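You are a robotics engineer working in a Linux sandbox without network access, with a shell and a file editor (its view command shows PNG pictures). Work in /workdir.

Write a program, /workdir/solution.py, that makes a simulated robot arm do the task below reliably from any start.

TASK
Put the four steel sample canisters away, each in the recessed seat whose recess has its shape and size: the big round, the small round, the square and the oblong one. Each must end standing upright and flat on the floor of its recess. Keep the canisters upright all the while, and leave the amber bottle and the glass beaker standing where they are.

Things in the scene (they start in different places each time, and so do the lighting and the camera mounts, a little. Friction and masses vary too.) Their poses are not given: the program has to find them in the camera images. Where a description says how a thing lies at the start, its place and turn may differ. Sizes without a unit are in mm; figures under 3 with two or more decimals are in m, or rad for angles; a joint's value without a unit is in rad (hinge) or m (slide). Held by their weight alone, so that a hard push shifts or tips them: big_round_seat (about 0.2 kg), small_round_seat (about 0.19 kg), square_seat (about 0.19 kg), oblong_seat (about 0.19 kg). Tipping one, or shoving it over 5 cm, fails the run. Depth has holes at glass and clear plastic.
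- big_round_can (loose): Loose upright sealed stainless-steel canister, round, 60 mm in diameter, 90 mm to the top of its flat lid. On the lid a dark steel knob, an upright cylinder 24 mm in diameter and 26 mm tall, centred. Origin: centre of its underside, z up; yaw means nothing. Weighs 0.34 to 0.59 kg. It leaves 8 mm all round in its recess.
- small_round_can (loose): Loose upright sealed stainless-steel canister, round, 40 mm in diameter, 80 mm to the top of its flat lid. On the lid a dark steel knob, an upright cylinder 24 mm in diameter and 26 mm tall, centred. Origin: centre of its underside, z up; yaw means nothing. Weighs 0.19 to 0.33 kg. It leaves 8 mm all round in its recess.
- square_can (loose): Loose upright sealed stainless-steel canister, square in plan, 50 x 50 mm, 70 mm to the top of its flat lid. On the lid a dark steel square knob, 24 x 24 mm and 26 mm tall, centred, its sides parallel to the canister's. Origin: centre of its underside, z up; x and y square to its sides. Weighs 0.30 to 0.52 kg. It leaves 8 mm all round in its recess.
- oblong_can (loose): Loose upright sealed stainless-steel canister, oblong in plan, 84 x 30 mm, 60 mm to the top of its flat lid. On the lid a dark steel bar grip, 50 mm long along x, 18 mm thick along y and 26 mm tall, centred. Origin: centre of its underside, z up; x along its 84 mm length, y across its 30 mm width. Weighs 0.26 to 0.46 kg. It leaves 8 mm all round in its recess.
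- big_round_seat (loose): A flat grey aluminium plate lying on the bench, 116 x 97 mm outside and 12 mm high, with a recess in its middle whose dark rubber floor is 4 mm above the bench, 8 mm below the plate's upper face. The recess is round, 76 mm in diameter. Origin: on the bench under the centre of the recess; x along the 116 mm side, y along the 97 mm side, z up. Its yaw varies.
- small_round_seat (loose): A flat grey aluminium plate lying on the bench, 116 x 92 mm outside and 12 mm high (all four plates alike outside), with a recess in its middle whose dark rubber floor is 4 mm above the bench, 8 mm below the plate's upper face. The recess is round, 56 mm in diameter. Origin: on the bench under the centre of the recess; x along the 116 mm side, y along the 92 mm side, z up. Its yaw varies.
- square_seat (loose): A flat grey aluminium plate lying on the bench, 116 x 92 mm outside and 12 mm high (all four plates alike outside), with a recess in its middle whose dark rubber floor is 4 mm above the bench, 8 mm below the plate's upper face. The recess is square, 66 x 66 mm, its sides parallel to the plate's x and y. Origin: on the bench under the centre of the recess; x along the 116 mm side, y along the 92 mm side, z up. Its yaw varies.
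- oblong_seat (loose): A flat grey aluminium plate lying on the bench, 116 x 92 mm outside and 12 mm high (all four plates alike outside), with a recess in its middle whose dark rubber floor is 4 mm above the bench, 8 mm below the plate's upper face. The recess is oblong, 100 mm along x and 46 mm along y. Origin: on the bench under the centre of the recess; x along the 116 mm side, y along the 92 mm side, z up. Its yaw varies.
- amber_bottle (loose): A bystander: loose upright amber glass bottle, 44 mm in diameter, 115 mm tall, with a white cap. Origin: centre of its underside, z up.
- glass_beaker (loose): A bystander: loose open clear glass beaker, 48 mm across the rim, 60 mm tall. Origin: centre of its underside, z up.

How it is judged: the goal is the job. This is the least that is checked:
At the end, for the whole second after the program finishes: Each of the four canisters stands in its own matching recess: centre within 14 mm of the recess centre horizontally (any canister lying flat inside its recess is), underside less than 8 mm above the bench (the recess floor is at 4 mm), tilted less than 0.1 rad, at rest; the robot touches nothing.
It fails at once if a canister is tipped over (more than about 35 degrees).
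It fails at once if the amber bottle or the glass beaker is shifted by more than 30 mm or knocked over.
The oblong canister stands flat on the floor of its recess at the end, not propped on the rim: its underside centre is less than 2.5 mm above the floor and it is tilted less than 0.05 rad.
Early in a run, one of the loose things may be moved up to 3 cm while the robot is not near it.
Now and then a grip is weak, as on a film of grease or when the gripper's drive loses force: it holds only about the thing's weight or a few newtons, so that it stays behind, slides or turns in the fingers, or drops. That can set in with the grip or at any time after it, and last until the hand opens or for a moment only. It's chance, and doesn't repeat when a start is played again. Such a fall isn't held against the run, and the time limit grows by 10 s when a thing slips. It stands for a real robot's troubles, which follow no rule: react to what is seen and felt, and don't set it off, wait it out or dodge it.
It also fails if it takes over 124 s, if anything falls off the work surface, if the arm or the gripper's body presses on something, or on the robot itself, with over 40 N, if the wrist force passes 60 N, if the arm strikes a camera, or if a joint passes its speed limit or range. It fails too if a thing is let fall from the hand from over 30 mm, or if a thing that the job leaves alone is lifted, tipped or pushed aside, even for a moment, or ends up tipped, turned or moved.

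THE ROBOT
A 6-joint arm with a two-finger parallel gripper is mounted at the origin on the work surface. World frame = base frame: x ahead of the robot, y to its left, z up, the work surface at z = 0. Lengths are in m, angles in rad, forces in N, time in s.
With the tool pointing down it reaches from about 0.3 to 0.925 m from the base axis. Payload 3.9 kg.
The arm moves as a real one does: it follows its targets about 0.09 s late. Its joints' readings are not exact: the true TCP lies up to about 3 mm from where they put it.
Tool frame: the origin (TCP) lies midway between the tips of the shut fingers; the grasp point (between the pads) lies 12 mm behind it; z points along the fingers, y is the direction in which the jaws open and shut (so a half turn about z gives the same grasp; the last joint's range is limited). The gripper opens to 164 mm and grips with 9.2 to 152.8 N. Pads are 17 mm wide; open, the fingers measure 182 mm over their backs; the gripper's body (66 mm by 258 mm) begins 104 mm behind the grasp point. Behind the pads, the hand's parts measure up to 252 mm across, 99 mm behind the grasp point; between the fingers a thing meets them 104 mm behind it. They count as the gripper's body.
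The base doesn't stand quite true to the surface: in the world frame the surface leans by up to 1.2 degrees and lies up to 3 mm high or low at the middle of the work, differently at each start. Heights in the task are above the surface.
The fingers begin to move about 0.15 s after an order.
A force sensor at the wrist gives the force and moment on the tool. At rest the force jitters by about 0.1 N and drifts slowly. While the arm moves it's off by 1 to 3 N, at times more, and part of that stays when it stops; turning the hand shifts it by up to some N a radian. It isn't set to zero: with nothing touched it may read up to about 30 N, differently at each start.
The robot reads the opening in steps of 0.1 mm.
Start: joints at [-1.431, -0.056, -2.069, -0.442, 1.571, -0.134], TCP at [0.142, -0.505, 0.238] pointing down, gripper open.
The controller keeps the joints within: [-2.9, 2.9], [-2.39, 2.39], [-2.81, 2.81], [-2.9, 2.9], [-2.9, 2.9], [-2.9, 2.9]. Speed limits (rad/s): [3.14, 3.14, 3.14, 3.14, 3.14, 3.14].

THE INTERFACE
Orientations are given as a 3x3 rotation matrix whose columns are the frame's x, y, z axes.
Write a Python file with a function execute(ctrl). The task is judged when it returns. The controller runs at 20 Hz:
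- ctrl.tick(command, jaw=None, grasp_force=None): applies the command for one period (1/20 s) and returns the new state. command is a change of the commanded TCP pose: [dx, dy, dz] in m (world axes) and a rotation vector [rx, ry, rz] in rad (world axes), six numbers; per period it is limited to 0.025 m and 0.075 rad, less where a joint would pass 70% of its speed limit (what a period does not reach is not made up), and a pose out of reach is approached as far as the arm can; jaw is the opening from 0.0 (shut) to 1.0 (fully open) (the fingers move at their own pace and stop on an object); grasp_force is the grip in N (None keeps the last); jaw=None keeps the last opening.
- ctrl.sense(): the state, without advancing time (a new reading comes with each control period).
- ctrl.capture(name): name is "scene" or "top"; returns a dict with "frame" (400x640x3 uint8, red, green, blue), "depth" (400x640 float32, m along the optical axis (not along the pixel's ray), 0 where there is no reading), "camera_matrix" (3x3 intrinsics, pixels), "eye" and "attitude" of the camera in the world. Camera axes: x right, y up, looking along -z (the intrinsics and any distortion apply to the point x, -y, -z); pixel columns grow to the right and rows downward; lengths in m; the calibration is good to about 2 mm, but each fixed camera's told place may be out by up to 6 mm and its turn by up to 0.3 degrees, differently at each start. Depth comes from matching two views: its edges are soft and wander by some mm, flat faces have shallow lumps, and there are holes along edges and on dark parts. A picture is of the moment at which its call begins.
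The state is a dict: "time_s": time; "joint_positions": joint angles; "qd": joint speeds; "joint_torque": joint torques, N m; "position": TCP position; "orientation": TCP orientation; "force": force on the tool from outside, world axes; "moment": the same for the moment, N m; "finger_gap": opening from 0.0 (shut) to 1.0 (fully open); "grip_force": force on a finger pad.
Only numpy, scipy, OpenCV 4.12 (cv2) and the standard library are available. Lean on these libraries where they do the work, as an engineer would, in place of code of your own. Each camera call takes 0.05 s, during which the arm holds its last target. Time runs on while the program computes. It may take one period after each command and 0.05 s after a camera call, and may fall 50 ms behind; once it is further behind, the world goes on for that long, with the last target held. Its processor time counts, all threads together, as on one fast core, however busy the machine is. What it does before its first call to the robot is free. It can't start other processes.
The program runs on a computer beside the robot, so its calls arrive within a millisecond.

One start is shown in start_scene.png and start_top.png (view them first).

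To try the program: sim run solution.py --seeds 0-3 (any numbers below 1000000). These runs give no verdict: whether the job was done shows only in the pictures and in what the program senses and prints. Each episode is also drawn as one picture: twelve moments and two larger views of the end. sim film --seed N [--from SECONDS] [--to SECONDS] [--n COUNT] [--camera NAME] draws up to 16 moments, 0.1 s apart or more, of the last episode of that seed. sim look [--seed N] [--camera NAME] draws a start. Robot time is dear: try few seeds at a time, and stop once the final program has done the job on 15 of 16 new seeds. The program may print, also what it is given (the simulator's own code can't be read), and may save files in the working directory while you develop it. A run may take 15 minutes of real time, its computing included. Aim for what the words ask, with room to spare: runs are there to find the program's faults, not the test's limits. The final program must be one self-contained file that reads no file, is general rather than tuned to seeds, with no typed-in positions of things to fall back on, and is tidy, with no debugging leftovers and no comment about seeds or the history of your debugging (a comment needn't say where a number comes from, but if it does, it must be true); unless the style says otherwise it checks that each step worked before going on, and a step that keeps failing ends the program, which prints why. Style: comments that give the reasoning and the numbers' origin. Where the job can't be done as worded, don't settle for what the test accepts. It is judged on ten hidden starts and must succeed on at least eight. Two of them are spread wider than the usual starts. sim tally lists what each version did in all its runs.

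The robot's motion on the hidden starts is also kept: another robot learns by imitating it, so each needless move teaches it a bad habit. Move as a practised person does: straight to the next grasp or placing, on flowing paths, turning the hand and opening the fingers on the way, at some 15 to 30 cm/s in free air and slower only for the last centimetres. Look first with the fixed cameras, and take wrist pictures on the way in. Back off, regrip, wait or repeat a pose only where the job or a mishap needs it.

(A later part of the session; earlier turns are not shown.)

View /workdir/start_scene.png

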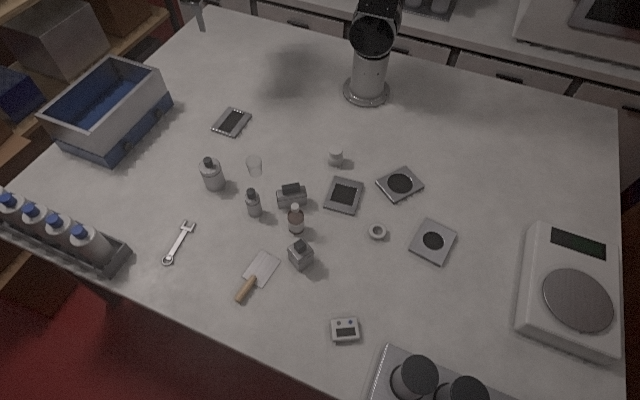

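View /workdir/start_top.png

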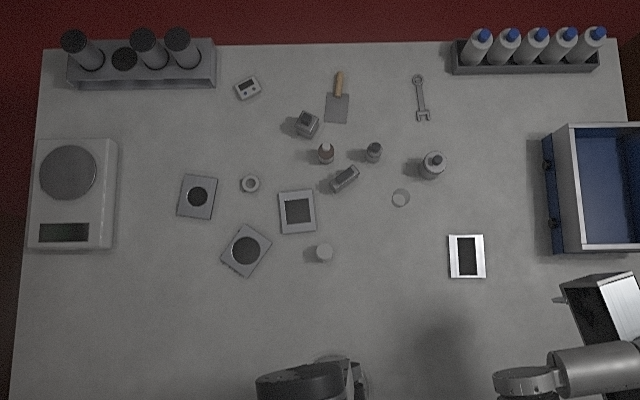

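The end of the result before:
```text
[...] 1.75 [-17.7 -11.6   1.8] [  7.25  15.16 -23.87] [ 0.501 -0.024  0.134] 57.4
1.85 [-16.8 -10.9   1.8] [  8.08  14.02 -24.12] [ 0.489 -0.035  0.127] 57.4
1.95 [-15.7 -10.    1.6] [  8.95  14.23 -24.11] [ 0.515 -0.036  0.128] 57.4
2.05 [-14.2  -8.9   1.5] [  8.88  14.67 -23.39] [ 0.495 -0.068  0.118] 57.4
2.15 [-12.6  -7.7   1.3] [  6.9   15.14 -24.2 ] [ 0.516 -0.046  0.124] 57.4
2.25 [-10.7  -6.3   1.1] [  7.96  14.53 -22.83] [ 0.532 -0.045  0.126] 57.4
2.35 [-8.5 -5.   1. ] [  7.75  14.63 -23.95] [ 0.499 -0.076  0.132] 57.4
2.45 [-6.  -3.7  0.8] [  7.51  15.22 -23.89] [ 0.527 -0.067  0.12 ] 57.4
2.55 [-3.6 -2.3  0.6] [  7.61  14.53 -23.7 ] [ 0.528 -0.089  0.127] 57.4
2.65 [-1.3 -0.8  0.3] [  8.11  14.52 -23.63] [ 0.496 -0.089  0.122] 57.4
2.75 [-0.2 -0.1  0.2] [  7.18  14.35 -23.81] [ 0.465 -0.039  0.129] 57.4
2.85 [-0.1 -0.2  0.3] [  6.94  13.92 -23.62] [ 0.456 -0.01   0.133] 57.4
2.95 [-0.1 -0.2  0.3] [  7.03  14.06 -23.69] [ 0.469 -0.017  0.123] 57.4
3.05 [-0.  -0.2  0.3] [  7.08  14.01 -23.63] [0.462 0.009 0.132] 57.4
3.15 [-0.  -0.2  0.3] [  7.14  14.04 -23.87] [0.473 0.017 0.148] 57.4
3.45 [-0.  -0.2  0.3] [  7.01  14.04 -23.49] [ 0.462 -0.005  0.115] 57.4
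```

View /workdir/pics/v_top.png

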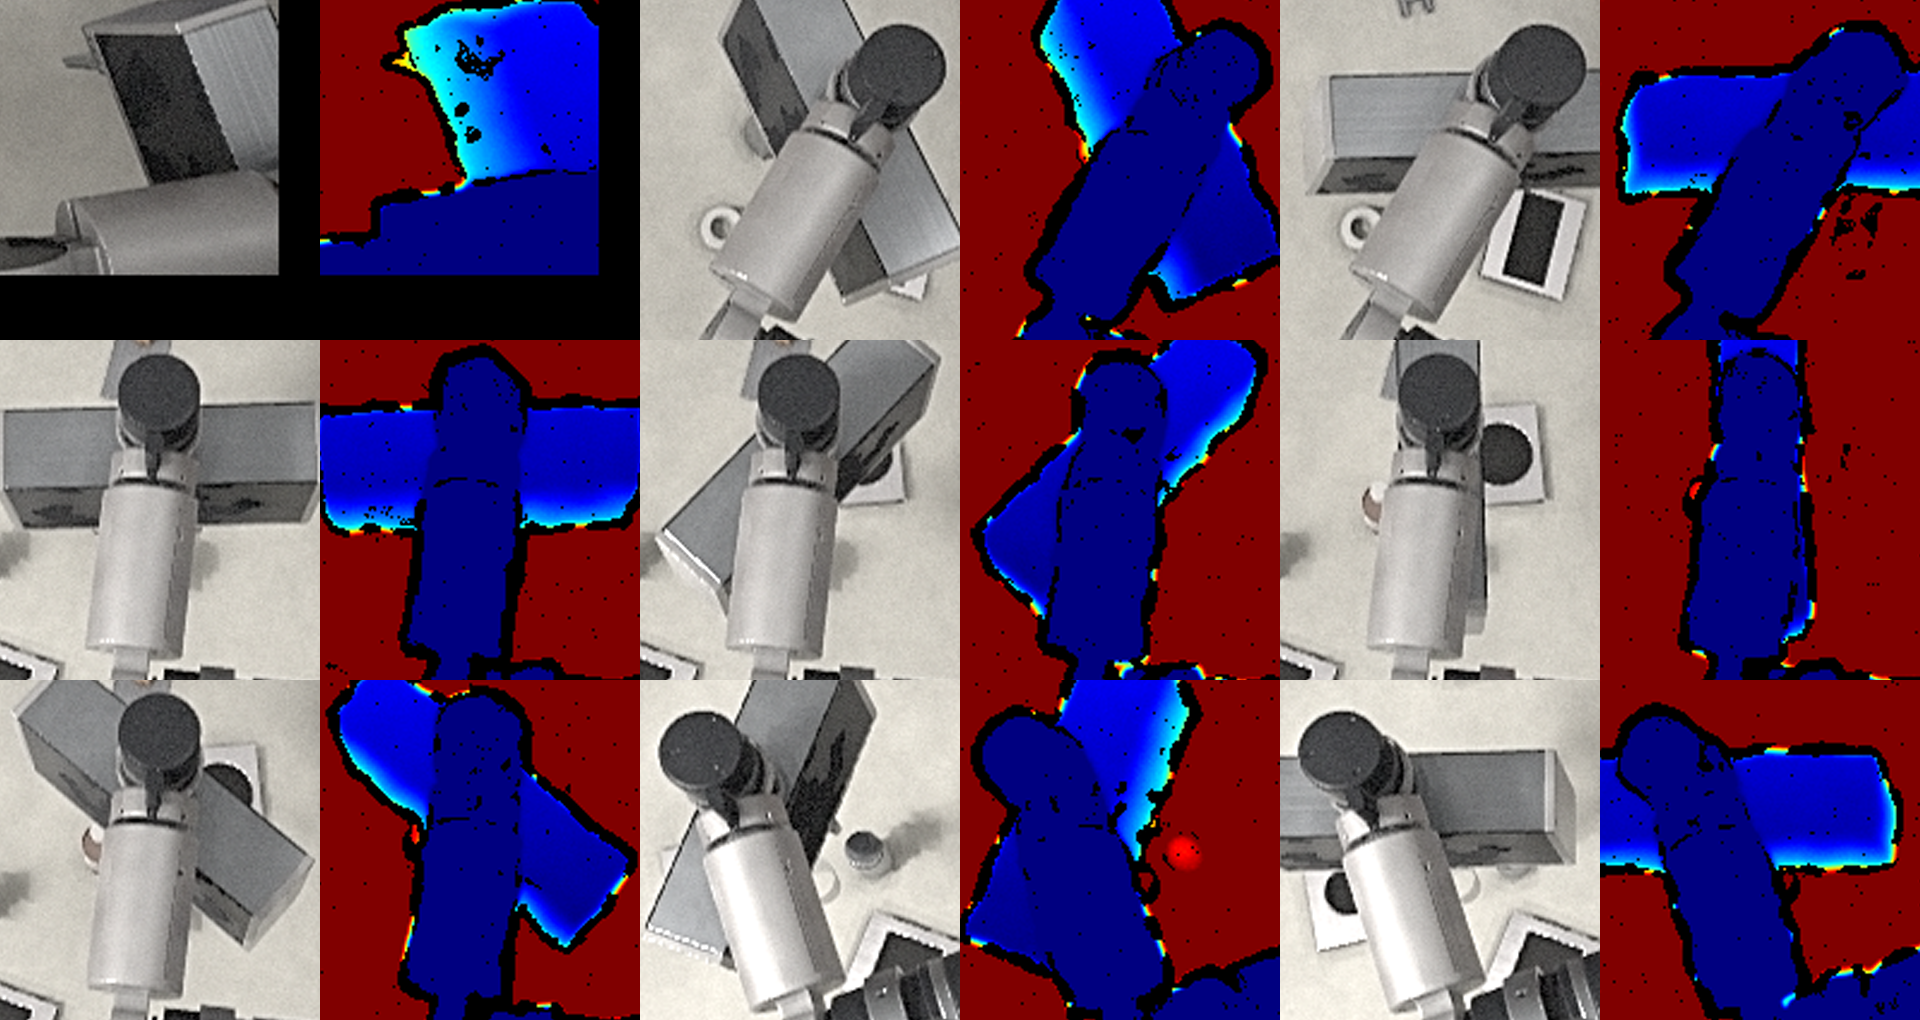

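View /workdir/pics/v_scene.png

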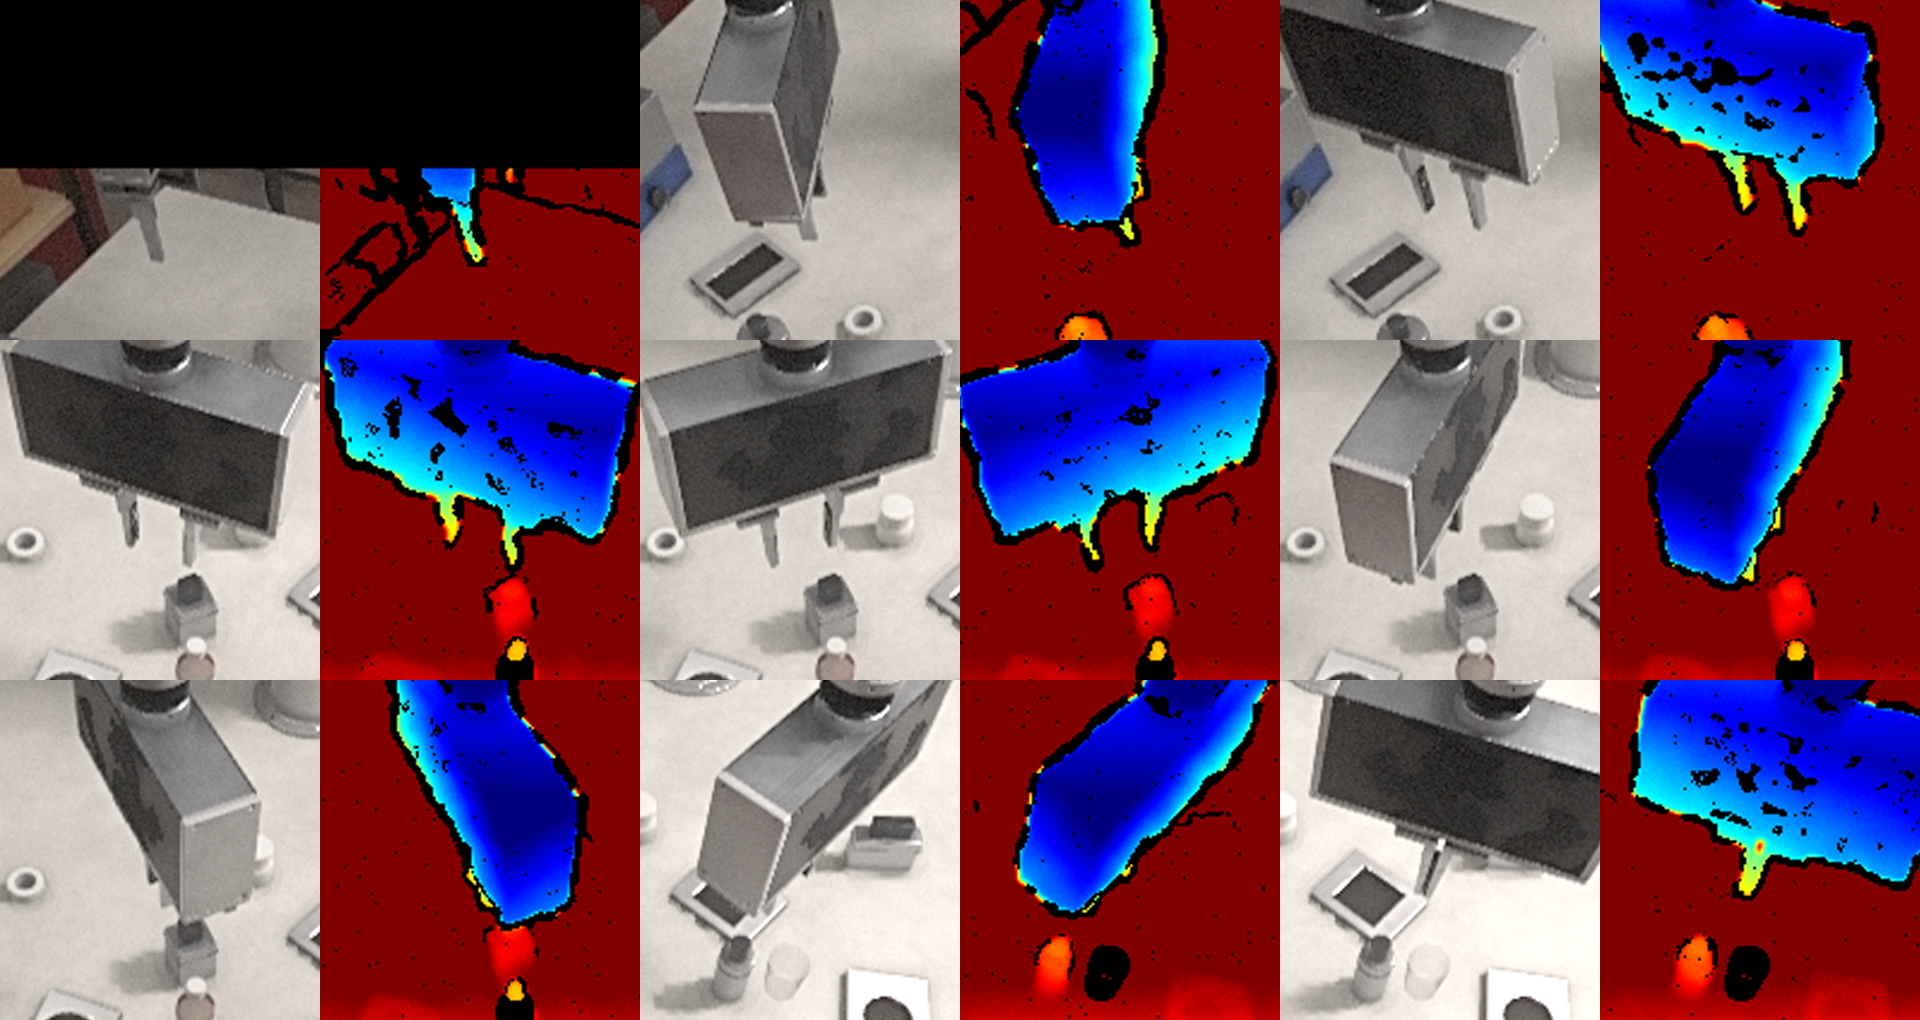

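```bash
cd /workdir; cat > v3.py <<'E'
import numpy as np,cv2,pickle
from scipy.optimize import least_squares
np.set_printoptions(suppress=True,linewidth=150)
def cloud(c,D):
    K=c['camera_matrix'];v,u=np.mgrid[:400,:640]
    P=np.stack([(u-K[0,2])/K[0,0]*D,-(v-K[1,2])/K[1,1]*D,-D],-1)
    return P@c['attitude'].T+c['eye']
img=np.zeros((900,1400,3),'u1')
for f in('2693','2731'):
  out,log=pickle.load(open(f'data/hand_{f}.pkl','rb'))
  for n in('top','scene'):
    for d in out:
        c=d[n][0];s=d['state'];ok=cv2.erode((c['depth']>0).astype('u1'),np.ones((3,3)))>0
        P=cloud(c,c['depth'])[ok];Q=(P-s['position'])@s['orientation']
        m=(abs(Q[:,0])<.06)&(abs(Q[:,1])<.16)&(Q[:,2]>-.3)&(Q[:,2]<0.01)
        m2=(abs(Q[:,0])<.05)&(abs(Q[:,1])<.15)&(Q[:,2]>-.27)&(Q[:,2]<-.125)&((abs(Q[:,1])>.05)|(Q[:,2]>-.22))
        def r(t):
            q=(P[m2]+t-s['position'])@s['orientation'];return np.max([abs(q[:,0])-.033,abs(q[:,1])-.129,-q[:,2]-.245],0)
        if m2.sum()<100: continue
        o=least_squares(r,np.zeros(3),loss='cauchy',f_scale=.003,x_scale=.001)
        print(f,n,s['position'].round(2),(o.x*1e3).round(1),m2.sum(),round(np.median(abs(o.fun))*1e3,1))
        q=(P[m]+o.x-s['position'])@s['orientation'];col=(0,255,0) if n=='top' else (255,128,255)
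        img[(850+q[:,2]*2700).astype(int).clip(0,899),(250+q[:,0]*2700).astype(int)]=col
        img[(850+q[:,2]*2700).astype(int).clip(0,899),(900+q[:,1]*2700).astype(int)]=col
cv2.imwrite('pics/a.png',img)
T=[]
for s in range(4,16):
    d=pickle.load(open(f'data/s{s}.pkl','rb'));T.append(d['top'][0]['frame'][...,::-1])
cv2.imwrite('pics/b.png',np.vstack([np.hstack(T[i:i+3]) for i in(0,3,6,9)]))
T=[]
for s in range(4,16):
    d=pickle.load(open(f'data/s{s}.pkl','rb'));T.append(d['scene'][0]['frame'][...,::-1])
cv2.imwrite('pics/c.png',np.vstack([np.hstack(T[i:i+3]) for i in(0,3,6,9)]))
E
python3 v3.py
```

View /workdir/pics/a.png

View /workdir/pics/b.png

View /workdir/pics/c.png

```text
2693 top [ 0.14 -0.51  0.24] [  0.6  -2.8 -12.5] 3428 1.0
2693 top [ 0.5  -0.25  0.2 ] [  5.8   3.3 -13.3] 3319 1.1
2693 top [ 0.5  -0.25  0.2 ] [ -1.6   1.1 -12.6] 3385 1.3
2693 top [ 0.55 -0.    0.18] [ -2.7  -5.9 -13.4] 3176 1.3
2693 top [ 0.55 -0.    0.18] [ -5.7   2.7 -12.8] 2305 1.2
2693 top [ 0.55 -0.    0.18] [ -0.5  -2.3 -13.4] 769 1.2
2693 top [ 0.55 -0.    0.18] [ -6.5  -1.7 -12.8] 2840 1.2
2693 top [0.5  0.25 0.18] [ -3.5  -0.9 -13.9] 2647 1.2
2693 top [0.5  0.25 0.18] [ -5.3   0.9 -13.4] 3372 1.2
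2693 scene [ 0.14 -0.51  0.24] [  5.6   2.1 -58. ] 146 1.8
2693 scene [ 0.5  -0.25  0.2 ] [  4.4   2.4 -13.9] 2944 1.0
2693 scene [ 0.5  -0.25  0.2 ] [  4.    0.6 -13.8] 4008 1.0
2693 scene [ 0.55 -0.    0.18] [  3.    3.4 -14.8] 4494 0.9
2693 scene [ 0.55 -0.    0.18] [  3.7   0.7 -14.7] 5019 1.0
2693 scene [ 0.55 -0.    0.18] [  3.1   2.  -14.9] 3383 0.8
2693 scene [ 0.55 -0.    0.18] [  2.8   1.9 -14.9] 3234 0.9
2693 scene [0.5  0.25 0.18] [  2.    2.2 -15.6] 3493 0.9
2693 scene [0.5  0.25 0.18] [  1.1   2.4 -16.1] 5094 1.0
2731 top [ 0.14 -0.51  0.24] [ 8.3 -7.5 -5.4] 3131 1.0
2731 top [ 0.5  -0.25  0.2 ] [11.6 -3.4 -6.2] 3000 1.2
2731 top [ 0.5  -0.25  0.2 ] [ 4.3 -6.  -6.2] 3217 1.1
2731 top [ 0.55 -0.    0.18] [ 5.4 -1.8 -7.6] 3085 1.2
2731 top [ 0.55 -0.    0.18] [ 2.6 -6.  -7.6] 2058 1.3
2731 top [ 0.55 -0.    0.18] [ 6.8 -2.5 -7.3] 743 1.3
2731 top [ 0.55 -0.    0.18] [ 1.7 -7.8 -7.5] 2706 1.3
2731 top [0.5  0.25 0.18] [-3.4 -2.9 -8.9] 2238 1.2
2731 top [0.5  0.25 0.18] [ 4.1 -7.5 -8.6] 2989 1.2
2731 scene [ 0.14 -0.51  0.24] [  1.2   5.4 -28. ] 116 1.0
2731 scene [ 0.5  -0.25  0.2 ] [-0.1  0.7 -3.4] 3103 1.0
2731 scene [ 0.5  -0.25  0.2 ] [-0.2  1.6 -3.1] 4492 1.0
2731 scene [ 0.55 -0.    0.18] [-0.9  1.4 -4. ] 4961 0.9
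2731 scene [ 0.55 -0.    0.18] [-0.4  0.8 -3.8] 4551 0.9
2731 scene [ 0.55 -0.    0.18] [-0.6  0.9 -3.7] 3772 0.8
2731 scene [ 0.55 -0.    0.18] [-0.9  0.5 -4.4] 3514 0.9
2731 scene [0.5  0.25 0.18] [-0.9  1.2 -4.7] 3422 0.9
2731 scene [0.5  0.25 0.18] [-1.6 -4.6 -4.7] 5132 0.9
```

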